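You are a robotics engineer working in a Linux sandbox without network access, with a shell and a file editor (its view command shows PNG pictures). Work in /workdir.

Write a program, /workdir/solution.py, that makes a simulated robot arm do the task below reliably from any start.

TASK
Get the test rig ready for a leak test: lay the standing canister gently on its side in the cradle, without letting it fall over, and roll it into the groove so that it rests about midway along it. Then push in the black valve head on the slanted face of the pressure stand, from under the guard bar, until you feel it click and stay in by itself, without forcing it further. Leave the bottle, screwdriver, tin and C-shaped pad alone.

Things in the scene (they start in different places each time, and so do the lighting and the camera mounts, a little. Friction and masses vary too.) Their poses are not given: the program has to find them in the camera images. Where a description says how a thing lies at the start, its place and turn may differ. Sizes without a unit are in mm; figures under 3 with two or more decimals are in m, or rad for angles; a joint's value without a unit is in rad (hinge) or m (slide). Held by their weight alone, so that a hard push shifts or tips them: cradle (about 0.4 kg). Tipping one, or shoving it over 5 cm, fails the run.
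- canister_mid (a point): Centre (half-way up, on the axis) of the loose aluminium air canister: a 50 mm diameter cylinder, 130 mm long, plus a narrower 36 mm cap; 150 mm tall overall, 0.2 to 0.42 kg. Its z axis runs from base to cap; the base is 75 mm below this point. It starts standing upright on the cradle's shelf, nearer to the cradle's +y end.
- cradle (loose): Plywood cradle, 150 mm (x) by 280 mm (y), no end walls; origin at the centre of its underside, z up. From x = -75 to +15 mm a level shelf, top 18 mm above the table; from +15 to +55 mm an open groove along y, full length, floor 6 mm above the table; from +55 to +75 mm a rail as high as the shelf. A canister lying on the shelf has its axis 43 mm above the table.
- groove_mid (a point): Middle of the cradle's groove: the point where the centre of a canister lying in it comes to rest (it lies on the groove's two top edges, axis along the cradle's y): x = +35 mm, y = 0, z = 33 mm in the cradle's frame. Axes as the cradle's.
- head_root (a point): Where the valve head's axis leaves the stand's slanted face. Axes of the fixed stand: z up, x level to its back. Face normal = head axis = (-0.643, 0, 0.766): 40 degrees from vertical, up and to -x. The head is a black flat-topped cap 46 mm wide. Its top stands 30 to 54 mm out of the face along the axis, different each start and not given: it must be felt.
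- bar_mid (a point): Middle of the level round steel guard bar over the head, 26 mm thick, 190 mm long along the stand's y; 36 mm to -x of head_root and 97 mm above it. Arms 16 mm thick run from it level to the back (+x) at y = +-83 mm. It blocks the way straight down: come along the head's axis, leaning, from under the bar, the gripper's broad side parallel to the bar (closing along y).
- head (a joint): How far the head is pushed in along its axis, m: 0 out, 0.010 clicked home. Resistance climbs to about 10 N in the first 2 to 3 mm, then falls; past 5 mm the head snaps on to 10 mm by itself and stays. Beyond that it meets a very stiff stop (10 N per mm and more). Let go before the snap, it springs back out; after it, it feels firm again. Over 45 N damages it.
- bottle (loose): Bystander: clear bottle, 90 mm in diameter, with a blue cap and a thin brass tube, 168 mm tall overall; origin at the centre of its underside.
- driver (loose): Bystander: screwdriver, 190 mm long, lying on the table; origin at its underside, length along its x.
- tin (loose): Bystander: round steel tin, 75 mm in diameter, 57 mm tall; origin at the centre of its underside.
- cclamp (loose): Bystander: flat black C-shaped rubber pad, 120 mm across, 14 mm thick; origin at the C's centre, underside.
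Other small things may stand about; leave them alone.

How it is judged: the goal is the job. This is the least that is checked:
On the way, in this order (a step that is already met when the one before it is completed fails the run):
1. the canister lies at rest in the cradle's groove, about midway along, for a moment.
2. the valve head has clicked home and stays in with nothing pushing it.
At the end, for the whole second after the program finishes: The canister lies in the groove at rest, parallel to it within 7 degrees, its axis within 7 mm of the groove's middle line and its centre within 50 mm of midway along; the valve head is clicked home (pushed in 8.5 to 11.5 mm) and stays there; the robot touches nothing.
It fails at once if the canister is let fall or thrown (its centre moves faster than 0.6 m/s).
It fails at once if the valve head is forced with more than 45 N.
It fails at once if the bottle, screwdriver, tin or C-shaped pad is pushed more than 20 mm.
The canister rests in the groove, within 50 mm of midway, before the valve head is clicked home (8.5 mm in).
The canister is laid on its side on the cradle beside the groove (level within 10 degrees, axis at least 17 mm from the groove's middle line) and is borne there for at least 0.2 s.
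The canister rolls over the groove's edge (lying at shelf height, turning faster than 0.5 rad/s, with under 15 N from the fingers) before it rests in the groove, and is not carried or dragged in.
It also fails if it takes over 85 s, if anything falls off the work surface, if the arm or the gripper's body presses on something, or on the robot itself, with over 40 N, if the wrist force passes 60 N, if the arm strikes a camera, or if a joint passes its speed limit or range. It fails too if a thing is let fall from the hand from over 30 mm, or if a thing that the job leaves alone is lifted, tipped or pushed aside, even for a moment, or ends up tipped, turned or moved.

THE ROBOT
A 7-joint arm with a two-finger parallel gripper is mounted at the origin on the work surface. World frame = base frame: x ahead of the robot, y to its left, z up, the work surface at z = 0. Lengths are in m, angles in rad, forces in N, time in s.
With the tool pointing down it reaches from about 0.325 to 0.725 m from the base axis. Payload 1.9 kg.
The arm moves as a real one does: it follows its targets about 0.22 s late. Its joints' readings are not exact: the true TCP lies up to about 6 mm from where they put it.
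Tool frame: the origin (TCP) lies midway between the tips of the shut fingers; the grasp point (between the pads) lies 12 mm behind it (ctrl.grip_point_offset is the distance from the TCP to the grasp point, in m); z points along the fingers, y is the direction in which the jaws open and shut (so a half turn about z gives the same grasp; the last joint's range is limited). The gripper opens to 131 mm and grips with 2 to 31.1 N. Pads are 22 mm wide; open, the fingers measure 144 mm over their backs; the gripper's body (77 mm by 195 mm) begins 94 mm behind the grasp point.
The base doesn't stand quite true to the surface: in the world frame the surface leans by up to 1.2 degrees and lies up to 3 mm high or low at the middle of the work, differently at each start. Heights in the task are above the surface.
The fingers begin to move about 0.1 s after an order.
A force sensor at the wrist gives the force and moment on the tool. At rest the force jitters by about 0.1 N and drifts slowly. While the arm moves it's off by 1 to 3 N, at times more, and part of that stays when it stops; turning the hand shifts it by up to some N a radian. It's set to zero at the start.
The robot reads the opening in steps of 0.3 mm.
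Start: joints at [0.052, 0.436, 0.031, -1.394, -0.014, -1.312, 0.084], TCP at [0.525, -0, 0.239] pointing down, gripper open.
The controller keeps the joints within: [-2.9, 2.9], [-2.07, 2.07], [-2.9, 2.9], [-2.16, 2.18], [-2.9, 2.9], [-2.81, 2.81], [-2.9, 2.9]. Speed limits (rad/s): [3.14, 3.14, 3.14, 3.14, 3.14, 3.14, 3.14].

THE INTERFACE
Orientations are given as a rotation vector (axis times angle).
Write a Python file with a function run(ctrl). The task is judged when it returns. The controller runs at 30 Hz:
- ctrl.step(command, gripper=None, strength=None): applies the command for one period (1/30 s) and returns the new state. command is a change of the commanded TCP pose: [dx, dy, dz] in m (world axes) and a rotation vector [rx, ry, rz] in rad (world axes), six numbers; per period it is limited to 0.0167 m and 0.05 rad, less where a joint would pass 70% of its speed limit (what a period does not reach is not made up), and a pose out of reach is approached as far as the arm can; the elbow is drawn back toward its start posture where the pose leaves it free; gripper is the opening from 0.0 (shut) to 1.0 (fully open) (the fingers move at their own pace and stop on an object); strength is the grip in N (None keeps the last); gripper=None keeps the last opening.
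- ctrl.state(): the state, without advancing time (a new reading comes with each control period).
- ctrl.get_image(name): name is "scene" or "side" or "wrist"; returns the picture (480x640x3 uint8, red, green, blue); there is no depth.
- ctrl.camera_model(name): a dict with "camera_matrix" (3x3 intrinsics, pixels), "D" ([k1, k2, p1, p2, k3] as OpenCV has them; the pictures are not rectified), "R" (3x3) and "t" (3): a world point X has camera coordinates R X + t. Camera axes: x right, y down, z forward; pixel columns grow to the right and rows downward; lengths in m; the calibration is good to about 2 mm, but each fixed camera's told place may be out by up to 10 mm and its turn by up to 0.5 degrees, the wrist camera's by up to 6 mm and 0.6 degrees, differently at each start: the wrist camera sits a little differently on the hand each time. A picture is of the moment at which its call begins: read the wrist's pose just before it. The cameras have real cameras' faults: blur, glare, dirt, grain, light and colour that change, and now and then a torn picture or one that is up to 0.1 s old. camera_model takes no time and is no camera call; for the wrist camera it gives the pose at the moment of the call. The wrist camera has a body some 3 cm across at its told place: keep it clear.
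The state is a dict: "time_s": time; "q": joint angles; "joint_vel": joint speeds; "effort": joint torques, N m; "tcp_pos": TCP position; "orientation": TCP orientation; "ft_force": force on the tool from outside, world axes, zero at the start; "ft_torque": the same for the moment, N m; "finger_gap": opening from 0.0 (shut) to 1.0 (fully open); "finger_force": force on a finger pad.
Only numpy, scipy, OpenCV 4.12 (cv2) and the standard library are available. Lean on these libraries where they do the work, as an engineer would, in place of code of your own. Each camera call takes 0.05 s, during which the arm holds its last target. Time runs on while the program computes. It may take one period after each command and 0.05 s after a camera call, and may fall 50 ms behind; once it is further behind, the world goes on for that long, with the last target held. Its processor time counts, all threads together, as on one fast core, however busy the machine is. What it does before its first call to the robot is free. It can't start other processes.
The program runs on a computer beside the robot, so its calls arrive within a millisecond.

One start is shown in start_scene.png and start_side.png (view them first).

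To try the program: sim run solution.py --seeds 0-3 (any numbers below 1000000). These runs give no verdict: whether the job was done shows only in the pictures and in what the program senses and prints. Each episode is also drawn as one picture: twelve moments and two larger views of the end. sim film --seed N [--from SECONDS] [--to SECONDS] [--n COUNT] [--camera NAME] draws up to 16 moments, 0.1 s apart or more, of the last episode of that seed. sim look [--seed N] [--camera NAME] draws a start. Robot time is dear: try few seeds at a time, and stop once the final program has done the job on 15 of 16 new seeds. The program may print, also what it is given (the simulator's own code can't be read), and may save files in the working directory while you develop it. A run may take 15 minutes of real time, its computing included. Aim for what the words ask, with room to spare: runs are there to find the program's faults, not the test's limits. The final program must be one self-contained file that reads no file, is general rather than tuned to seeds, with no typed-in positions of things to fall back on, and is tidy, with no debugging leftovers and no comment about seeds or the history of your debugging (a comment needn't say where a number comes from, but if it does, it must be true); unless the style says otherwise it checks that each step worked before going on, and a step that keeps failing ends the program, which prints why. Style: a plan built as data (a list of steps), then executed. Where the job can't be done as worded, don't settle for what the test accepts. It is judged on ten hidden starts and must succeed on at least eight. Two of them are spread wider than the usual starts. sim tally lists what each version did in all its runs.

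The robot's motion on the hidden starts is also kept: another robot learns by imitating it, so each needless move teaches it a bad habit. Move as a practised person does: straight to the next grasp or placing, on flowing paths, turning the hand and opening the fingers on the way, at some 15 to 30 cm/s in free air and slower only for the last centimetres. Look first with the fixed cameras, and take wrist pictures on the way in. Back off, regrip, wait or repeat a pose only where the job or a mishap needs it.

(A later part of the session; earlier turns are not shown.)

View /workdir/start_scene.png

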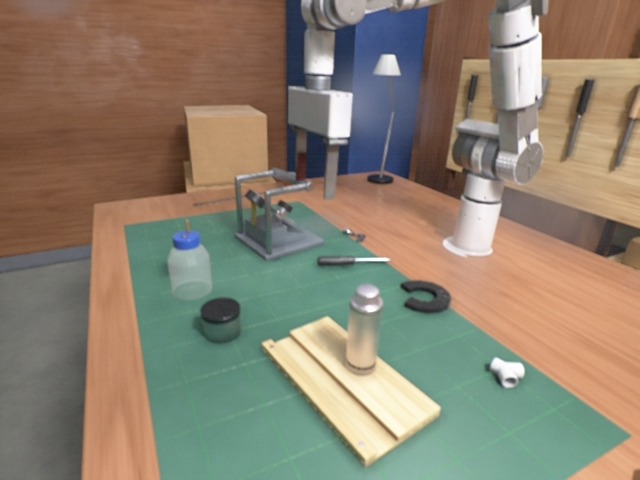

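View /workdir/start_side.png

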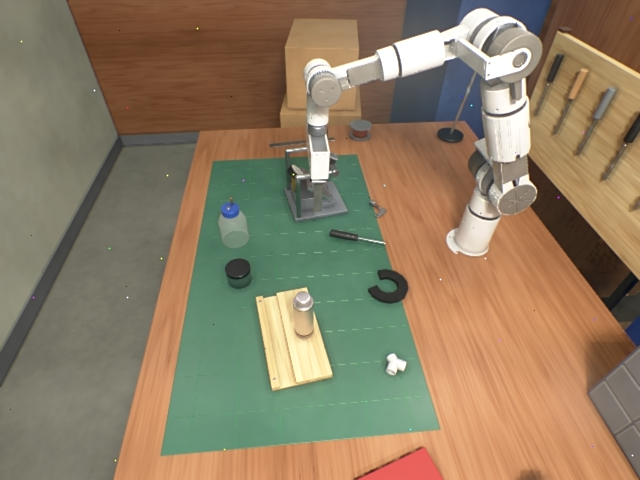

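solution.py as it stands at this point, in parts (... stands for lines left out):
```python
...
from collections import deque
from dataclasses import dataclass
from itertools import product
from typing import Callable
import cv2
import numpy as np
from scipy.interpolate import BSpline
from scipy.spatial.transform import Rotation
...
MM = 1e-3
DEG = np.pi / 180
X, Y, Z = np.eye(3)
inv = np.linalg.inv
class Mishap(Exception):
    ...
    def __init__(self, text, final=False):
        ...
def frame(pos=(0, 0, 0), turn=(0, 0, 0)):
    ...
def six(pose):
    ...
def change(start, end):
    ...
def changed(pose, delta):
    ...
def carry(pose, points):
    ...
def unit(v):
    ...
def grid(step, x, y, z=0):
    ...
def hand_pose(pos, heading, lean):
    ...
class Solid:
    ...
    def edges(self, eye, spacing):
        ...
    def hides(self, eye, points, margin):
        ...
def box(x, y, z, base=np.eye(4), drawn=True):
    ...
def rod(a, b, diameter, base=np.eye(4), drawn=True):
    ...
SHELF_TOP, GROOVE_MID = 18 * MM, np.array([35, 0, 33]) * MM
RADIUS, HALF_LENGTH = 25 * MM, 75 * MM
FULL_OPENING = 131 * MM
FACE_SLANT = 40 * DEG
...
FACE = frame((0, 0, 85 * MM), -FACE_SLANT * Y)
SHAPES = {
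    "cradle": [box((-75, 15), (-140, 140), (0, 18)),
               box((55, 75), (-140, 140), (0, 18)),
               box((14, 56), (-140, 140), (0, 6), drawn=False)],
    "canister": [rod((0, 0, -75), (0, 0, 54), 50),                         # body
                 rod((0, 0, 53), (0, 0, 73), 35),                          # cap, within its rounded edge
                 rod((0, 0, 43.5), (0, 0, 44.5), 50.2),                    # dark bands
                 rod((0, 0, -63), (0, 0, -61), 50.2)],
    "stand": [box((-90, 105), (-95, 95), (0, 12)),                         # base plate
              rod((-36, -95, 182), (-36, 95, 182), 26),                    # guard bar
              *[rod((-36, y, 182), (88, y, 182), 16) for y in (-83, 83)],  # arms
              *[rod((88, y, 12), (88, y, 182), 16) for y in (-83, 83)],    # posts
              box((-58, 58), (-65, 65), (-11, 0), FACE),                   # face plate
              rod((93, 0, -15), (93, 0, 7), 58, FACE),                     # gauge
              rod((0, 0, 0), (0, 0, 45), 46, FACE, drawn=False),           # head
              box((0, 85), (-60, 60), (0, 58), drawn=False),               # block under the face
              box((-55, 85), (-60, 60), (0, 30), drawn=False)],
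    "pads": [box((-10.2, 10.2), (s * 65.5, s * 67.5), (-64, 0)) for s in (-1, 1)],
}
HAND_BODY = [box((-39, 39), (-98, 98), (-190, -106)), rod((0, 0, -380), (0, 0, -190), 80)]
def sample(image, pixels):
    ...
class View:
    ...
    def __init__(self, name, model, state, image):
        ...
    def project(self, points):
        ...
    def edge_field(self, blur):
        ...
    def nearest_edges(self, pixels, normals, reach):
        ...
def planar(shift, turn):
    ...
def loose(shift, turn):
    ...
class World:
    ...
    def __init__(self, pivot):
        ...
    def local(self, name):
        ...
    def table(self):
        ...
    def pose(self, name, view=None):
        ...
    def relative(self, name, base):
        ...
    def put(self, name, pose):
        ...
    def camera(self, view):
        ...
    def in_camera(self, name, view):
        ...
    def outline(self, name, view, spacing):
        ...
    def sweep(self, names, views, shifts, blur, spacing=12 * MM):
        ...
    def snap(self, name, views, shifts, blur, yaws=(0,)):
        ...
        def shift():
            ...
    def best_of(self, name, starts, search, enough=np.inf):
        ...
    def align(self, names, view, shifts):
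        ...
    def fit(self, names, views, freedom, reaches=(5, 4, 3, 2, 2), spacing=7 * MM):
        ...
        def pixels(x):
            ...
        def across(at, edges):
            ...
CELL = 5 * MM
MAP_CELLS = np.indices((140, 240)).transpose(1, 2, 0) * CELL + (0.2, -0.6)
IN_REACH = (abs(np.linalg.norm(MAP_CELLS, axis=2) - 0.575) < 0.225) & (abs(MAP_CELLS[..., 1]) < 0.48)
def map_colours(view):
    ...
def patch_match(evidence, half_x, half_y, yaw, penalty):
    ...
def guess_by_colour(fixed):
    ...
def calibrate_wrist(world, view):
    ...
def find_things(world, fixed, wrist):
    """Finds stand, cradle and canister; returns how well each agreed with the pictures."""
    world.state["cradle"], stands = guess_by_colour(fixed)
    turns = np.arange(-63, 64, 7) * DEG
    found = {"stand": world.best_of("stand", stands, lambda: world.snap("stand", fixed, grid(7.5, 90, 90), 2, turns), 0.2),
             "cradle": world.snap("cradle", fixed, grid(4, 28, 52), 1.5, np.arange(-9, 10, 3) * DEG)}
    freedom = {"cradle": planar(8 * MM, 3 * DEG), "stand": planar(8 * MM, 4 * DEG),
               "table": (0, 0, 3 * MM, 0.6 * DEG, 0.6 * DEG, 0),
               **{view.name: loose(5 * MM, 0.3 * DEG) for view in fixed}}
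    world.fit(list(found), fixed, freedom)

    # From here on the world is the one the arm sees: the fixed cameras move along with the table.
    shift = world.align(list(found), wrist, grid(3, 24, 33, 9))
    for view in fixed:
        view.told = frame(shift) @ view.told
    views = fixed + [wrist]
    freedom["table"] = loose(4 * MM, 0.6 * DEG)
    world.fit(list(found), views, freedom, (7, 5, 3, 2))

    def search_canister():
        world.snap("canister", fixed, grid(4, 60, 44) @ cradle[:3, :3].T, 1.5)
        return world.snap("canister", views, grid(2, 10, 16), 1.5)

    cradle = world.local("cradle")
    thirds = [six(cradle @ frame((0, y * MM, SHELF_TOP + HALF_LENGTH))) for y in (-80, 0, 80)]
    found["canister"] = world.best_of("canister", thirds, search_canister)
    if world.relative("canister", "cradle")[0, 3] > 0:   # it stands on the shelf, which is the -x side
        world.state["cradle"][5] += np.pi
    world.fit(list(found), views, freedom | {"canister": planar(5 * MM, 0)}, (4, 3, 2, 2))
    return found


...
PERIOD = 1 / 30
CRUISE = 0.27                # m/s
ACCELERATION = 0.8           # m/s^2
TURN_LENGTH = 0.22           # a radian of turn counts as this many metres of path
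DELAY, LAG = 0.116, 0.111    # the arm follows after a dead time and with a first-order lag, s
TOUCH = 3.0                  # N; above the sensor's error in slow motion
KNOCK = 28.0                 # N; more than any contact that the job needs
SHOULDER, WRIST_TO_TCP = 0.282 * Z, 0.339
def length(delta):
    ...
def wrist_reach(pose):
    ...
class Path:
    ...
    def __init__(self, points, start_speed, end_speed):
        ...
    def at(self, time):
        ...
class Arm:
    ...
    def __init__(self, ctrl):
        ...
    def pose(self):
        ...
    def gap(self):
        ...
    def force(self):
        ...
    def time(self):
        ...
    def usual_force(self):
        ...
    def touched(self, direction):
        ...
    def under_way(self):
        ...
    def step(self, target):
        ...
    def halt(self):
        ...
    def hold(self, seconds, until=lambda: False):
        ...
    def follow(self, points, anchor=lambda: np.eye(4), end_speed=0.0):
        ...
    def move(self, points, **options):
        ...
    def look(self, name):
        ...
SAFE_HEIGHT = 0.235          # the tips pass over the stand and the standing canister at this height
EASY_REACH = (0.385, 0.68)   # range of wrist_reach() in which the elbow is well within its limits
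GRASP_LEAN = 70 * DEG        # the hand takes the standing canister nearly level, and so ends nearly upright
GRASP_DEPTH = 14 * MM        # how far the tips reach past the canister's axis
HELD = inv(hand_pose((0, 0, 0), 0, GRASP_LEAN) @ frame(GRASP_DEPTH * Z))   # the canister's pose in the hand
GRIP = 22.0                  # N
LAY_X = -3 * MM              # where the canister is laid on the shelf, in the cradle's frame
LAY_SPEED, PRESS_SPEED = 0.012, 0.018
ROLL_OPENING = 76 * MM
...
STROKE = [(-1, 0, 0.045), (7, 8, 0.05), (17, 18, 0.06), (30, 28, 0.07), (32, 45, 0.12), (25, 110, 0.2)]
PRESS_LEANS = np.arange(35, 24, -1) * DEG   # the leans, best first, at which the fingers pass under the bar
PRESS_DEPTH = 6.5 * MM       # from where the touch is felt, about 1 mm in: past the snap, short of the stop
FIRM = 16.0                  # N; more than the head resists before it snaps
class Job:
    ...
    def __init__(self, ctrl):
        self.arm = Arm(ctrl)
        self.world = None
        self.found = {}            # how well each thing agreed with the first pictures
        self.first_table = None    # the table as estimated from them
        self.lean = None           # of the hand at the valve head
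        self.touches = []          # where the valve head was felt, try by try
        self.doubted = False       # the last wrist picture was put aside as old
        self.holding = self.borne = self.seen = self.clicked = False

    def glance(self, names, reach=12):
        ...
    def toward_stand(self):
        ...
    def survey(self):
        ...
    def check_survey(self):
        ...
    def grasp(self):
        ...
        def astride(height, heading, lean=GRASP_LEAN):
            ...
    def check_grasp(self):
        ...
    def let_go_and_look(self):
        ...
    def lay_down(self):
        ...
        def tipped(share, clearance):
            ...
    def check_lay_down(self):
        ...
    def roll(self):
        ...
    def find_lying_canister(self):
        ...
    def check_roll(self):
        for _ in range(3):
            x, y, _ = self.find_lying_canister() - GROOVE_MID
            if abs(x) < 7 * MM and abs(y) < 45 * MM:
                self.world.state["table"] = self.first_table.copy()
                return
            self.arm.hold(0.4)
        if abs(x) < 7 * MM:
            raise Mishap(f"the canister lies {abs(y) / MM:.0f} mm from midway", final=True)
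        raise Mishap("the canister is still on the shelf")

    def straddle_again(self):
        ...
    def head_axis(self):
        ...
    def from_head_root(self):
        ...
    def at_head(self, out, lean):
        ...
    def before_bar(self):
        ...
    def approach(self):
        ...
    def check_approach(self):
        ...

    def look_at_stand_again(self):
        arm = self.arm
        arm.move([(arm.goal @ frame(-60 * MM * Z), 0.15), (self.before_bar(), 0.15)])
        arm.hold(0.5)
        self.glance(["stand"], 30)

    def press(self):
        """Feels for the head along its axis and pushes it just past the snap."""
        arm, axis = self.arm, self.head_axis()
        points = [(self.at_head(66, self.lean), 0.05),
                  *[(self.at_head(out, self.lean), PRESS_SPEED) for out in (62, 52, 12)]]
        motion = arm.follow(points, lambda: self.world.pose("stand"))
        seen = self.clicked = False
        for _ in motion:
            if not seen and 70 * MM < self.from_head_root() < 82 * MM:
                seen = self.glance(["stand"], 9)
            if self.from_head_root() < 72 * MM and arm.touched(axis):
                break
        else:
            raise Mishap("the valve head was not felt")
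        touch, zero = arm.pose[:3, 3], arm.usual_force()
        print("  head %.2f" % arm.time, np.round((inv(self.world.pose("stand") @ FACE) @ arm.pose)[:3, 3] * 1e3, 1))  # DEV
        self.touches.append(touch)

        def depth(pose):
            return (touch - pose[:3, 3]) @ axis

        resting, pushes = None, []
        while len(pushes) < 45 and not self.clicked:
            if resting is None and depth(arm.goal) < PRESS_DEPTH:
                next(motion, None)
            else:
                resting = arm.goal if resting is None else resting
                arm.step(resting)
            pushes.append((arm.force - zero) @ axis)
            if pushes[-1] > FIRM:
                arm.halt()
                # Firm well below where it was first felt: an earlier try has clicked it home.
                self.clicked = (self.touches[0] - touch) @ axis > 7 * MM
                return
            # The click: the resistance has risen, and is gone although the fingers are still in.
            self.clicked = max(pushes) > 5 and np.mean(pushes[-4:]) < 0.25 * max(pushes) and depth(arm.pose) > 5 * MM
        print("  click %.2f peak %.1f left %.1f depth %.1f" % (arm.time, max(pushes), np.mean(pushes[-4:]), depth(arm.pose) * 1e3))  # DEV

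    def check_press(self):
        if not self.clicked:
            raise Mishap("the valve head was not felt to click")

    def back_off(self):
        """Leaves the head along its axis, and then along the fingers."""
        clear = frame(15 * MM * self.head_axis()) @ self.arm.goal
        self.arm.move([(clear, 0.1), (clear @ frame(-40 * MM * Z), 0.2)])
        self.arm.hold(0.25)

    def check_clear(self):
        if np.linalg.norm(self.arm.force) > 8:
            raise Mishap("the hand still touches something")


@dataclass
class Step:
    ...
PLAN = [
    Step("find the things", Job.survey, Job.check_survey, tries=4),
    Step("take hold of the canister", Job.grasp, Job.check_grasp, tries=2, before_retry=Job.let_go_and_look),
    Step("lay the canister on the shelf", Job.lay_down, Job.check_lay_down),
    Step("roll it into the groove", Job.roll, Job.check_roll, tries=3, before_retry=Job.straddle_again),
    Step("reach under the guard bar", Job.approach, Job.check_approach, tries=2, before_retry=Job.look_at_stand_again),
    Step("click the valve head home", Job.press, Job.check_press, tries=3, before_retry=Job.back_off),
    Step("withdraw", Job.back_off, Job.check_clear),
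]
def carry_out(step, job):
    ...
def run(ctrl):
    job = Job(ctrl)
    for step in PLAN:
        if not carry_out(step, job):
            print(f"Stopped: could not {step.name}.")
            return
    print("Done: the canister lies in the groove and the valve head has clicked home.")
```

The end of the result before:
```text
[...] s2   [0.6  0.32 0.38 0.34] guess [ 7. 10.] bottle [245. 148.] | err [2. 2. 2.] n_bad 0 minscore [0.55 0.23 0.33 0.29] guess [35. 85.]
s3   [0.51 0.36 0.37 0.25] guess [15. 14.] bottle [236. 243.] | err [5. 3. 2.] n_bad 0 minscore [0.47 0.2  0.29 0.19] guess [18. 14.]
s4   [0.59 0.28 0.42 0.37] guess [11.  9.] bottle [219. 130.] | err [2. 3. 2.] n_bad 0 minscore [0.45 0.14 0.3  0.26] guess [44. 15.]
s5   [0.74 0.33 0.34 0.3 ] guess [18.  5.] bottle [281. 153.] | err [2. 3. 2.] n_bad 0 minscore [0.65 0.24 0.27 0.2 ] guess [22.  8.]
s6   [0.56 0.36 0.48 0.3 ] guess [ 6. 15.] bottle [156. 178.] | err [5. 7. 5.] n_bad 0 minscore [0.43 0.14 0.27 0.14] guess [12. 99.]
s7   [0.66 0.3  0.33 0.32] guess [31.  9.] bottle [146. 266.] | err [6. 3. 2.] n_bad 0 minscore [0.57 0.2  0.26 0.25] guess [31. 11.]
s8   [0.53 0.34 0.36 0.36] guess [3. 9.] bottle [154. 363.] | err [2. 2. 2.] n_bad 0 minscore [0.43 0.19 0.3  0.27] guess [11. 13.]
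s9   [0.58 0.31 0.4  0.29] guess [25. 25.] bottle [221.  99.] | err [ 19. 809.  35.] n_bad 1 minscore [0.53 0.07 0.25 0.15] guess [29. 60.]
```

```bash
cd /workdir; sed -i 's/grid(4, 28, 52)/grid(4, 32, 60)/' solution.py; cat > fault_tail.py <<'E'

N={}
def once(k): N[k]=N.get(k,0)+1; return N[k]
def f_grasp(j):
    if once('g')==1:
        j.world.state['canister'][1]-=0.05*np.sign(j.toward_stand()); j.glance=lambda *a:True; Job.grasp(j); del j.glance
    else: Job.grasp(j)
def f_roll(j):
    global STROKE
    o=STROKE
    if once('r')==1: STROKE=[(-1,0,.045),(4,5,.03),(5,6,.02),(2,45,.12),(2,110,.2)]
    Job.roll(j); STROKE=o
def f_app(j):
    if once('a')==1: j.glance=lambda *a:False; Job.approach(j); del j.glance
    else: Job.approach(j)
def f_press(j):
    global PRESS_DEPTH
    n=once('p'); o=PRESS_DEPTH
    if n==1: PRESS_DEPTH=0
    Job.press(j); PRESS_DEPTH=o
    if n==2: j.clicked=False
PLAN[1].act=f_grasp;PLAN[3].act=f_roll;PLAN[4].act=f_app;PLAN[5].act=f_press
E
cat solution.py fault_tail.py rec_tail.py > fault.py; sim run fault.py --seeds 20; mv data/last.pkl data/f20.pkl
```

```text
seed 20: ran (37.99 s, 1.44 s of it while the program computed)
  peaks (forces smoothed over 0.04 s; joint_speed as a share of its limit): {'wrist_N': 26.55, 'joint_speed': 0.55}
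  printed:
    {'finger pads': 0.52, 'stand': 0.3, 'cradle': 0.22, 'canister': 0.25} {'cradle': [0.589, -0.173, 0.018], 'stand': [0.602, 0.137, 0.199], 'canister': [0.556, -0.187, 0.017]}
    Trying to take hold of the canister: the fingers are 0 mm apart, so they do not hold the canister.
    {'finger pads': 0.62, 'stand': 0.3, 'cradle': 0.22, 'canister': 0.28} {'cradle': [0.591, -0.178, 0.021], 'stand': [0.605, 0.137, 0.204], 'canister': [0.561, -0.188, 0.021]}
      glance 8.88 canister [ 1.  -1.   2.4] late -2.4 sup 0.79 v 0.16
      glance 11.57 cradle [ 0.1 -0.7  2.4] late -2.3 sup 0.99 v 0.07
      touch 12.58 clearance 0.0
      rolled [ 8.  2. 43.] 0.04 0.29
      rolled [ 8. -2. 43.] 0.03 0.3
      rolled [ 8. -4. 43.] 0.02 0.3
    Trying to roll it into the groove: the canister is still on the shelf.
      rolled [35. -2. 33.] 0.32 0.18
      lean 35 reach 0.387
    Trying to reach under the guard bar: the wrist camera did not show the stand where it was expected.
      glance 22.65 stand [ 0.6 -3.3  3. ] late 3.1 sup 0.55 v 0.00
      lean 35 reach 0.389
      glance 23.36 stand [-0.6  0.1 -0.4] late 0.1 sup 0.64 v 0.13
      glance 24.01 stand [-0.2  0.8 -0.2] late 0.1 sup 0.62 v 0.06
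      head 26.19 [-8.9 -0.  28.9]
      click 27.69 peak 8.6 left 0.0 depth 3.5
    Trying to click the valve head home: the valve head was not felt to click.
      glance 28.59 stand [-0.2 -0.2 -0.1] late 0.2 sup 0.66 v 0.00
      head 31.68 [-8.7 -0.1 18.8]
    Trying to click the valve head home: the valve head was not felt to click.
      glance 32.67 stand [-0.6 -0.1  0.1] late 0.5 sup 0.61 v 0.00
      head 35.59 [-8.6 -0.1 18.6]
    Done: the canister lies in the groove and the valve head has clicked home.
seed 20 drawn, picture: /workdir/pics/film_28_20.png
1 run
```

```bash
cd /workdir; python3 - <<'E'
s=open('solution.py').read()
s=''.join(l for l in s.splitlines(True) if '# DEV' not in l)
a=s.index("    def press(self):");b=s.index("    def back_off(self):")
s=s[:a]+'''    def press(self):
        """Feels for the head along its axis and pushes it just past the snap."""
        arm, axis = self.arm, self.head_axis()
        points = [(self.at_head(66, self.lean), 0.05),
                  *[(self.at_head(out, self.lean), PRESS_SPEED) for out in (62, 52, 12)]]
        motion = arm.follow(points, lambda: self.world.pose("stand"))
        seen, self.pushes, self.clicked = False, [], False
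        for _ in motion:
            if not seen and 70 * MM < self.from_head_root() < 82 * MM:
                seen = self.glance(["stand"], 9)
            if self.from_head_root() < 72 * MM and arm.touched(axis):
                break
        else:
            raise Mishap("the valve head was not felt")
        touch, zero = arm.pose[:3, 3], arm.usual_force()

        def depth(point):
            return (touch - point) @ axis

        # Felt well below where an earlier try met it, the head has stayed in and must not be forced.
        if self.head_top is not None and depth(self.head_top) < -7 * MM:
            arm.halt()
            self.clicked = True
            return

        resting = None
        while len(self.pushes) < 45 and not self.clicked:
            if resting is None and depth(arm.goal[:3, 3]) > PRESS_DEPTH:
                resting = arm.goal
            if resting is None:
                next(motion, None)
            else:
                arm.step(resting)
            self.pushes.append((arm.force - zero) @ axis)
            if self.pushes[-1] > FIRM:
                arm.halt()
                raise Mishap("the valve head does not give way")
            # The click: the resistance has risen, and is gone although the fingers are still in.
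            if max(self.pushes) > 5:
                self.head_top = touch
                self.clicked = np.mean(self.pushes[-4:]) < 0.25 * max(self.pushes) and depth(arm.pose[:3, 3]) > 5 * MM

    def check_press(self):
        if not self.clicked:
            raise Mishap("the valve head was not felt to click")
        if self.pushes:
            print(f"The valve head gave way at {max(self.pushes):.1f} N and stays in.")

'''+s[b:]
s=s.replace("        self.touches = []          # where the valve head was felt, try by try\n","        self.head_top = None       # where the valve head was felt before it was pushed\n        self.pushes = []           # the force on it since then, period by period\n")
s=s.replace('''                self.world.state["table"] = self.first_table.copy()
''','''                print(f"The canister lies in the groove, {abs(y) / MM:.0f} mm from midway.")
                self.world.state["table"] = self.first_table.copy()
''').replace("# the table as estimated from them","# the table as estimated from them, the best start for finding the stand again")
s=s.replace('''    turns = np.arange(-63, 64, 7) * DEG
    found = {"stand": world.best_of("stand", stands, lambda: world.snap("stand", fixed, grid(7.5, 90, 90), 2, turns), 0.2),
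''','''
    def search_stand():
        return world.snap("stand", fixed, grid(7.5, 90, 90), 2, np.arange(-63, 64, 7) * DEG)

    found = {"stand": world.best_of("stand", stands, search_stand, enough=0.2),
''')
s=s.replace('''    print("Done: the canister lies in the groove and the valve head has clicked home.")''','''    print("Done.")''')
open('solution.py','w').write(s)
E
awk 'length>120{print FILENAME": "FNR}' solution.py; python3 -m pyflakes solution.py 2>&1|head -3; sed -n '/^def find_things/,$p' solution.py; OMP_NUM_THREADS=1 python3 emu.py 24
```

```text
def find_things(world, fixed, wrist):
    """Finds stand, cradle and canister; returns how well each agreed with the pictures."""
    world.state["cradle"], stands = guess_by_colour(fixed)

    def search_stand():
        return world.snap("stand", fixed, grid(7.5, 90, 90), 2, np.arange(-63, 64, 7) * DEG)

    found = {"stand": world.best_of("stand", stands, search_stand, enough=0.2),
             "cradle": world.snap("cradle", fixed, grid(4, 32, 60), 1.5, np.arange(-9, 10, 3) * DEG)}
    freedom = {"cradle": planar(8 * MM, 3 * DEG), "stand": planar(8 * MM, 4 * DEG),
               "table": (0, 0, 3 * MM, 0.6 * DEG, 0.6 * DEG, 0),
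               **{view.name: loose(5 * MM, 0.3 * DEG) for view in fixed}}
    world.fit(list(found), fixed, freedom)

    # From here on the world is the one the arm sees: the fixed cameras move along with the table.
    shift = world.align(list(found), wrist, grid(3, 24, 33, 9))
    for view in fixed:
        view.told = frame(shift) @ view.told
    views = fixed + [wrist]
    freedom["table"] = loose(4 * MM, 0.6 * DEG)
    world.fit(list(found), views, freedom, (7, 5, 3, 2))

    def search_canister():
        world.snap("canister", fixed, grid(4, 60, 44) @ cradle[:3, :3].T, 1.5)
        return world.snap("canister", views, grid(2, 10, 16), 1.5)

    cradle = world.local("cradle")
    thirds = [six(cradle @ frame((0, y * MM, SHELF_TOP + HALF_LENGTH))) for y in (-80, 0, 80)]
    found["canister"] = world.best_of("canister", thirds, search_canister)
    if world.relative("canister", "cradle")[0, 3] > 0:   # it stands on the shelf, which is the -x side
        world.state["cradle"][5] += np.pi
    world.fit(list(found), views, freedom | {"canister": planar(5 * MM, 0)}, (4, 3, 2, 2))
    return found


# ---------------------------------------------------------------- motion

PERIOD = 1 / 30
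CRUISE = 0.27                # m/s
ACCELERATION = 0.8           # m/s^2
TURN_LENGTH = 0.22           # a radian of turn counts as this many metres of path
DELAY, LAG = 0.116, 0.111    # the arm follows after a dead time and with a first-order lag, s
TOUCH = 3.0                  # N; above the sensor's error in slow motion
KNOCK = 28.0                 # N; more than any contact that the job needs
SHOULDER, WRIST_TO_TCP = 0.282 * Z, 0.339


def length(delta):
    """Size of a shift and turn, as metres of path."""
    return np.linalg.norm(delta * np.repeat([1, TURN_LENGTH], 3), axis=-1)


def wrist_reach(pose):
    """Distance from the shoulder to the wrist, which says how far the elbow is bent."""
    return np.linalg.norm(carry(pose, -WRIST_TO_TCP * Z) - SHOULDER)


class Path:
    """A smooth timed curve from the first to the last of (pose, top speed) pairs, rounding those between."""

    def __init__(self, points, start_speed, end_speed):
        self.end = points[-1][0]
        degree = min(2, len(points) - 1)
        knots = np.r_[[0] * degree, np.linspace(0, 1, len(points) - degree + 1), [1] * degree]
        self.curve = BSpline(knots, [np.r_[change(self.end, pose), speed] for pose, speed in points], degree)
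        self.u = np.linspace(0, 1, 40 * len(points))
        dense = self.curve(self.u)
        pieces = length(np.diff(dense[:, :6], axis=0))
        along = np.r_[0, np.cumsum(pieces)]
        top = np.r_[start_speed, dense[1:-1, 6], end_speed]
        speed = np.sqrt((top ** 2 + 2 * ACCELERATION * abs(along[:, None] - along)).min(1))
        self.times = np.r_[0, np.cumsum(2 * pieces / (speed[1:] + speed[:-1] + 1e-9))]

    def at(self, time):
        return changed(self.end, self.curve(np.interp(time, self.times, self.u))[:6])


class Arm:
    """Keeps track of the commanded pose, and follows paths."""

    def __init__(self, ctrl):
        self.ctrl = ctrl
        self.state = ctrl.state()
        self.goal = self.pose
        self.sent = deque(maxlen=24)
        self.forces = deque([self.force] * 2, maxlen=18)
        self.speed = 0.0
        self.opening, self.strength = FULL_OPENING, None

    @property
    def pose(self):
        return frame(self.state["tcp_pos"], self.state["orientation"])

    @property
    def gap(self):
        return self.state["finger_gap"] * FULL_OPENING

    @property
    def force(self):
        return np.array(self.state["ft_force"])

    @property
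    def time(self):
        return self.state["time_s"]

    def usual_force(self):
        """The force reading of the last half second or so, against which a touch stands out."""
        return np.median(self.forces, axis=0)

    def touched(self, direction):
        """Whether the last two readings both show a new push in the given direction."""
        return min((self.forces[i] - self.usual_force()) @ direction for i in (-1, -2)) > TOUCH

    def under_way(self):
        """The part of the recent commands that the arm has yet to carry out."""
        parts = (delta * np.exp(-max(0, self.time - sent - DELAY) / LAG) for sent, delta in self.sent)
        return sum(parts, np.zeros(6))

    def step(self, target):
        """One period toward the target. Motion that the controller has dropped is noticed and made up."""
        delta = change(self.goal, target)
        delta /= max(1, np.linalg.norm(delta[:3]) / 0.016, np.linalg.norm(delta[3:]) / 0.049)
        self.state = self.ctrl.step(delta, gripper=self.opening / FULL_OPENING, strength=self.strength)
        self.sent.append((self.time - PERIOD, delta))
        self.forces.append(self.force)
        self.goal = changed(self.goal, delta)
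        coming = self.under_way()
        lost = change(self.goal, changed(self.pose, coming))
        doubt = 0.3 * MM + 0.12 * length(coming)
        self.goal = changed(self.goal, 0.1 * lost * (1 - doubt / max(length(lost), doubt)))

    def halt(self):
        """Calls back what is under way, so that the arm settles where it is now."""
        self.speed = 0.0
        self.step(self.pose)

    def hold(self, seconds, until=lambda: False):
        target, end, self.speed = self.goal, self.time + seconds, 0.0
        while self.time < end and not until():
            self.step(target)

    def follow(self, points, anchor=lambda: np.eye(4), end_speed=0.0):
        """Moves through (pose, top speed) pairs, yielding after every period.

        The path is tied to the pose that anchor() gives, and glides along when that estimate changes.
        """
        path = Path([(self.goal, points[0][1])] + points, self.speed, end_speed)
        tied = anchor()
        untie, clock, elapsed, self.speed = inv(tied), 0.0, PERIOD, 0.0
        limit = max(KNOCK, np.linalg.norm(self.force) + 5)
        while clock < path.times[-1]:
            clock += min(elapsed, 1.5 * PERIOD)
            tied = changed(tied, 0.3 * change(tied, anchor()))
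            before = self.time
            self.step(tied @ untie @ path.at(clock))
            elapsed = self.time - before
            if np.linalg.norm(self.force) > limit:
                self.halt()
                raise Mishap("the hand ran into something")
            yield
        self.speed = end_speed

    def move(self, points, **options):
        for _ in self.follow(points, **options):
            pass

    def look(self, name):
        return View(name, self.ctrl.camera_model(name), self.ctrl.state(), self.ctrl.get_image(name))


# ---------------------------------------------------------------- the job

SAFE_HEIGHT = 0.235          # the tips pass over the stand and the standing canister at this height
EASY_REACH = (0.385, 0.68)   # range of wrist_reach() in which the elbow is well within its limits
GRASP_LEAN = 70 * DEG        # the hand takes the standing canister nearly level, and so ends nearly upright
GRASP_DEPTH = 14 * MM        # how far the tips reach past the canister's axis
HELD = inv(hand_pose((0, 0, 0), 0, GRASP_LEAN) @ frame(GRASP_DEPTH * Z))   # the canister's pose in the hand
GRIP = 22.0                  # N
LAY_X = -3 * MM              # where the canister is laid on the shelf, in the cradle's frame
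LAY_SPEED, PRESS_SPEED = 0.012, 0.018
ROLL_OPENING = 76 * MM
# The rolling stroke, from where the rear pad meets the canister: (forward mm, up mm, top speed).
# The back of a rolling cylinder rises as fast as it advances; the pad does the same, so it need not slide.
STROKE = [(-1, 0, 0.045), (7, 8, 0.05), (17, 18, 0.06), (30, 28, 0.07), (32, 45, 0.12), (25, 110, 0.2)]
PRESS_LEANS = np.arange(35, 24, -1) * DEG   # the leans, best first, at which the fingers pass under the bar
PRESS_DEPTH = 6.5 * MM       # from where the touch is felt, about 1 mm in: past the snap, short of the stop
FIRM = 16.0                  # N; more than the head resists before it snaps


class Job:
    """The actions and checks that the plan is made of, and what they have learnt so far."""

    def __init__(self, ctrl):
        self.arm = Arm(ctrl)
        self.world = None
        self.found = {}            # how well each thing agreed with the first pictures
        self.first_table = None    # the table as estimated from them, the best start for finding the stand again
        self.lean = None           # of the hand at the valve head
        self.head_top = None       # where the valve head was felt before it was pushed
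        self.pushes = []           # the force on it since then, period by period
        self.doubted = False       # the last wrist picture was put aside as old
        self.holding = self.borne = self.seen = self.clicked = False

    def glance(self, names, reach=12):
        """Corrects the estimates from a wrist picture; False, with nothing changed, if the picture is no good."""
        world, travel = self.world, unit(self.arm.under_way()[:3])
        view = self.arm.look("wrist")
        if self.holding:
            world.put("canister", view.hand @ HELD)
        before = {key: value.copy() for key, value in world.state.items()}
        place = world.pose(names[0])[:3, 3]
        world.align(names, view, grid(3, reach, reach, reach))
        freedom = {name: planar(2.5 * MM, 0 if name == "canister" else DEG) for name in names}
        support = world.fit(names, [view], freedom | {"table": loose(3 * MM, 0.2 * DEG)}, (7, 5, 3, 2))
        moved = world.pose(names[0])[:3, 3] - place
        # An old picture shows things too far ahead: that is believed only if the next one shows it too.
        self.doubted = moved @ travel > 6 * MM and not self.doubted
        if support < 0.35 or self.doubted:
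            world.state = before
            return False
        return True

    def toward_stand(self):
        """The heading along the cradle, in its own frame, that leads toward the stand."""
        return np.copysign(90 * DEG, self.world.relative("stand", "cradle")[1, 3])

    def survey(self):
        scene, side, wrist = (self.arm.look(name) for name in ("scene", "side", "wrist"))
        self.world = World(wrist.hand[:3, 3] * (1, 1, 0))
        self.found = {"finger pads": calibrate_wrist(self.world, wrist)}
        self.found |= find_things(self.world, [scene, side], wrist)
        self.first_table = self.world.state["table"].copy()

    def check_survey(self):
        for name, score in self.found.items():
            if score < 0.12:
                raise Mishap(f"the {name} could not be made out in the pictures")

    def grasp(self):
        """Comes down astride the canister, the hand on the side away from the stand, and grips its middle."""
        arm, world = self.arm, self.world
        x, y, middle = world.state["canister"][:3]

        def astride(height, heading, lean=GRASP_LEAN):
            return world.table() @ hand_pose((x, y, height), heading, lean) @ frame(GRASP_DEPTH * Z)

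        # The wrist is swung round toward the base as far as is needed for an easy reach.
        along = np.angle(np.exp(1j * (world.state["cradle"][5] + self.toward_stand())))
        headings = along - np.sign(along) * np.arange(0, 61, 3) * DEG
        heading = next((h for h in headings if wrist_reach(astride(middle, h)) < EASY_REACH[1]), headings[-1])
        points = [(astride(SAFE_HEIGHT + 0.015, heading, 0.7 * GRASP_LEAN), CRUISE),
                  (astride(0.17, heading), 0.2),
                  (astride(middle + 0.02, heading), 0.12),
                  (astride(middle, heading), 0.08)]
        seen = False
        for _ in arm.follow(points, lambda: world.pose("canister")):
            if not seen and middle + 0.03 < arm.pose[2, 3] < 0.17:
                seen = self.glance(["canister", "cradle"])
                arm.opening = 90 * MM
        arm.opening, arm.strength = 0.0, GRIP
        arm.hold(1.5, until=lambda: arm.state["finger_force"] > 0.7 * GRIP)
        self.holding = True

    def check_grasp(self):
        if abs(self.arm.gap - 2 * RADIUS) > 5 * MM:
            raise Mishap(f"the fingers are {self.arm.gap / MM:.0f} mm apart, so they do not hold the canister")

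    def let_go_and_look(self):
        arm = self.arm
        arm.opening, self.holding = FULL_OPENING, False
        arm.hold(1.0, until=lambda: arm.gap > 0.9 * FULL_OPENING)
        arm.move([(frame((SAFE_HEIGHT - arm.goal[2, 3]) * Z) @ arm.goal, 0.2)])
        arm.hold(0.5)
        self.survey()
        self.check_survey()

    def lay_down(self):
        """Lifts the canister just clear, tips it over in a firm grip and lowers it until the shelf bears it."""
        arm, world = self.arm, self.world
        cradle = world.pose("cradle")
        start = inv(cradle) @ arm.goal @ HELD
        first, last = np.arctan2(start[1, 0], start[0, 0]), self.toward_stand()

        def tipped(share, clearance):
            tip = 90 * DEG * share
            pos = (1 - share) * start[:3, 3] + share * LAY_X * X
            pos[2] = SHELF_TOP + HALF_LENGTH * np.cos(tip) + RADIUS * np.sin(tip) + clearance
            return cradle @ frame(pos, (first + share * (last - first)) * Z) @ frame(turn=tip * Y) @ inv(HELD)

        points = [(tipped(0, 18 * MM), 0.15),
                  *[(tipped(share, 22 * MM), CRUISE) for share in (0.25, 0.5, 0.75)],
                  (tipped(1, 30 * MM), 0.2), (tipped(1, 14 * MM), 0.06),
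                  *[(tipped(1, clearance * MM), LAY_SPEED) for clearance in (6, 0, -14)]]
        seen = self.borne = False
        for _ in arm.follow(points, lambda: world.pose("cradle")):
            clearance = (inv(world.pose("cradle")) @ arm.pose @ HELD)[2, 3] - SHELF_TOP - RADIUS
            if not seen and 12 * MM < clearance < 26 * MM:
                seen = self.glance(["cradle"])
            if clearance < 12 * MM and arm.touched(Z):
                self.borne = True
                break
        world.put("canister", arm.pose @ HELD)
        arm.halt()

    def check_lay_down(self):
        self.check_grasp()
        if not self.borne:
            raise Mishap("the shelf was not felt under the canister")

    def roll(self):
        """Lets go, and rolls the canister over the groove's edge with the rear pad, rising clear after it."""
        arm, world = self.arm, self.world
        arm.opening, self.holding = ROLL_OPENING, False
        arm.hold(1.0, until=lambda: arm.gap > 2 * RADIUS + 4 * MM)
        forward, up = world.pose("cradle")[:3, [0, 2]].T
        meeting = frame((ROLL_OPENING / 2 - RADIUS) * forward) @ world.pose("canister") @ inv(HELD)
        arm.move([(frame((x * forward + z * up) * MM) @ meeting, speed) for x, z, speed in STROKE], end_speed=0.15)

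    def find_lying_canister(self):
        """Its place in the cradle's frame: the best match along the groove and all over the shelf."""
        world, view = self.world, self.arm.look("wrist")
        lying = frame(turn=self.toward_stand() * Z) @ frame(turn=90 * DEG * Y)
        world.put("canister", world.pose("cradle") @ frame(GROOVE_MID) @ lying)
        world.align(["cradle"], view, grid(3, 9, 9, 15))
        world.fit(["cradle"], [view], {"table": loose(3 * MM, 0.2 * DEG)})
        cradle = world.pose("cradle")
        places = np.vstack([grid(2, 2, 70) + GROOVE_MID, grid(2, 36, 60) + (-20 * MM, 0, SHELF_TOP + RADIUS)])
        scores = world.sweep(["canister"], [view], (places - GROOVE_MID) @ cradle[:3, :3].T, 2.5, 6 * MM)
        place = places[scores.argmax()]
        world.put("canister", cradle @ frame(place) @ lying)
        return place

    def check_roll(self):
        for _ in range(3):
            x, y, _ = self.find_lying_canister() - GROOVE_MID
            if abs(x) < 7 * MM and abs(y) < 45 * MM:
                print(f"The canister lies in the groove, {abs(y) / MM:.0f} mm from midway.")
                self.world.state["table"] = self.first_table.copy()
                return
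            self.arm.hold(0.4)
        if abs(x) < 7 * MM:
            raise Mishap(f"the canister lies {abs(y) / MM:.0f} mm from midway", final=True)
        raise Mishap("the canister is still on the shelf")

    def straddle_again(self):
        """Comes down around the lying canister, ready for another stroke."""
        around = self.world.pose("canister") @ inv(HELD)
        self.arm.move([(frame(0.07 * Z) @ around, 0.15), (frame(0.04 * Z) @ around, 0.1), (around, 0.03)])

    def head_axis(self):
        return (self.world.pose("stand") @ FACE)[:3, 2]

    def from_head_root(self):
        return np.linalg.norm((inv(self.world.pose("stand") @ FACE) @ self.arm.pose)[:3, 3])

    def at_head(self, out, lean):
        """The hand out mm along the head's axis: the more upright, the lower on the head, to clear the bar."""
        below = 4 + 0.9 * (FACE_SLANT - lean) / DEG
        return self.world.pose("stand") @ hand_pose(carry(FACE, np.array([-below, 0, out]) * MM), 0, lean)

    def before_bar(self):
        return self.world.pose("stand") @ hand_pose((-0.105, 0, SAFE_HEIGHT), 0, 0.4 * self.lean)

    def approach(self):
        """Crosses to the front of the guard bar and slips the shut fingers under it."""
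        arm = self.arm
        # Close to the base the elbow cannot bend enough for the full lean.
        self.lean = next((a for a in PRESS_LEANS if wrist_reach(self.at_head(60, a)) > EASY_REACH[0]), PRESS_LEANS[-1])
        gate, under = self.before_bar(), self.at_head(77, self.lean)
        rise = changed(arm.goal, 0.2 * change(arm.goal, gate))
        rise[2, 3] = gate[2, 3] + 0.01
        points = [(rise, CRUISE), (gate, CRUISE), (under @ frame(-40 * MM * Z), 0.18), (under, 0.08),
                  (self.at_head(70, self.lean), 0.05)]
        self.seen = False
        for _ in arm.follow(points, lambda: self.world.pose("stand"), end_speed=0.05):
            if arm.pose[2, 3] > 0.17:
                arm.opening = 0.0
            if not self.seen and self.from_head_root() < 120 * MM:
                arm.halt()
                break
            if not self.seen and self.from_head_root() < 155 * MM:
                self.seen = self.glance(["stand"], 18)

    def check_approach(self):
        if not self.seen:
            raise Mishap("the wrist camera did not show the stand where it was expected")

    def look_at_stand_again(self):
        arm = self.arm
        arm.move([(arm.goal @ frame(-60 * MM * Z), 0.15), (self.before_bar(), 0.15)])
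        arm.hold(0.5)
        self.glance(["stand"], 30)

    def press(self):
        """Feels for the head along its axis and pushes it just past the snap."""
        arm, axis = self.arm, self.head_axis()
        points = [(self.at_head(66, self.lean), 0.05),
                  *[(self.at_head(out, self.lean), PRESS_SPEED) for out in (62, 52, 12)]]
        motion = arm.follow(points, lambda: self.world.pose("stand"))
        seen, self.pushes, self.clicked = False, [], False
        for _ in motion:
            if not seen and 70 * MM < self.from_head_root() < 82 * MM:
                seen = self.glance(["stand"], 9)
            if self.from_head_root() < 72 * MM and arm.touched(axis):
                break
        else:
            raise Mishap("the valve head was not felt")
        touch, zero = arm.pose[:3, 3], arm.usual_force()

        def depth(point):
            return (touch - point) @ axis

        # Felt well below where an earlier try met it, the head has stayed in and must not be forced.
        if self.head_top is not None and depth(self.head_top) < -7 * MM:
            arm.halt()
            self.clicked = True
            return

        resting = None
        while len(self.pushes) < 45 and not self.clicked:
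            if resting is None and depth(arm.goal[:3, 3]) > PRESS_DEPTH:
                resting = arm.goal
            if resting is None:
                next(motion, None)
            else:
                arm.step(resting)
            self.pushes.append((arm.force - zero) @ axis)
            if self.pushes[-1] > FIRM:
                arm.halt()
                raise Mishap("the valve head does not give way")
            # The click: the resistance has risen, and is gone although the fingers are still in.
            if max(self.pushes) > 5:
                self.head_top = touch
                self.clicked = np.mean(self.pushes[-4:]) < 0.25 * max(self.pushes) and depth(arm.pose[:3, 3]) > 5 * MM

    def check_press(self):
        if not self.clicked:
            raise Mishap("the valve head was not felt to click")
        if self.pushes:
            print(f"The valve head gave way at {max(self.pushes):.1f} N and stays in.")

    def back_off(self):
        """Leaves the head along its axis, and then along the fingers."""
        clear = frame(15 * MM * self.head_axis()) @ self.arm.goal
        self.arm.move([(clear, 0.1), (clear @ frame(-40 * MM * Z), 0.2)])
        self.arm.hold(0.25)

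    def check_clear(self):
        if np.linalg.norm(self.arm.force) > 8:
            raise Mishap("the hand still touches something")


@dataclass
class Step:
    name: str
    act: Callable
    check: Callable
    tries: int = 1
    before_retry: Callable = lambda job: None


PLAN = [
    Step("find the things", Job.survey, Job.check_survey, tries=4),
    Step("take hold of the canister", Job.grasp, Job.check_grasp, tries=2, before_retry=Job.let_go_and_look),
    Step("lay the canister on the shelf", Job.lay_down, Job.check_lay_down),
    Step("roll it into the groove", Job.roll, Job.check_roll, tries=3, before_retry=Job.straddle_again),
    Step("reach under the guard bar", Job.approach, Job.check_approach, tries=2, before_retry=Job.look_at_stand_again),
    Step("click the valve head home", Job.press, Job.check_press, tries=3, before_retry=Job.back_off),
    Step("withdraw", Job.back_off, Job.check_clear),
]


def carry_out(step, job):
    """Tries a step until its check passes; False if it keeps failing."""
    for attempt in range(step.tries):
        try:
            if attempt:
                step.before_retry(job)
            step.act(job)
            step.check(job)
            return True
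        except Mishap as mishap:
            print(f"Trying to {step.name}: {mishap}.")
            if mishap.final:
                break
    return False


def run(ctrl):
    job = Job(ctrl)
    for step in PLAN:
        if not carry_out(step, job):
            print(f"Stopped: could not {step.name}.")
            return
    print("Done.")
1.0 [1.58 0.56 2.07 0.   2.02 1.07 0.25] [ 6.73 10.49 49.93] [12.9  33.39 90.27]
```

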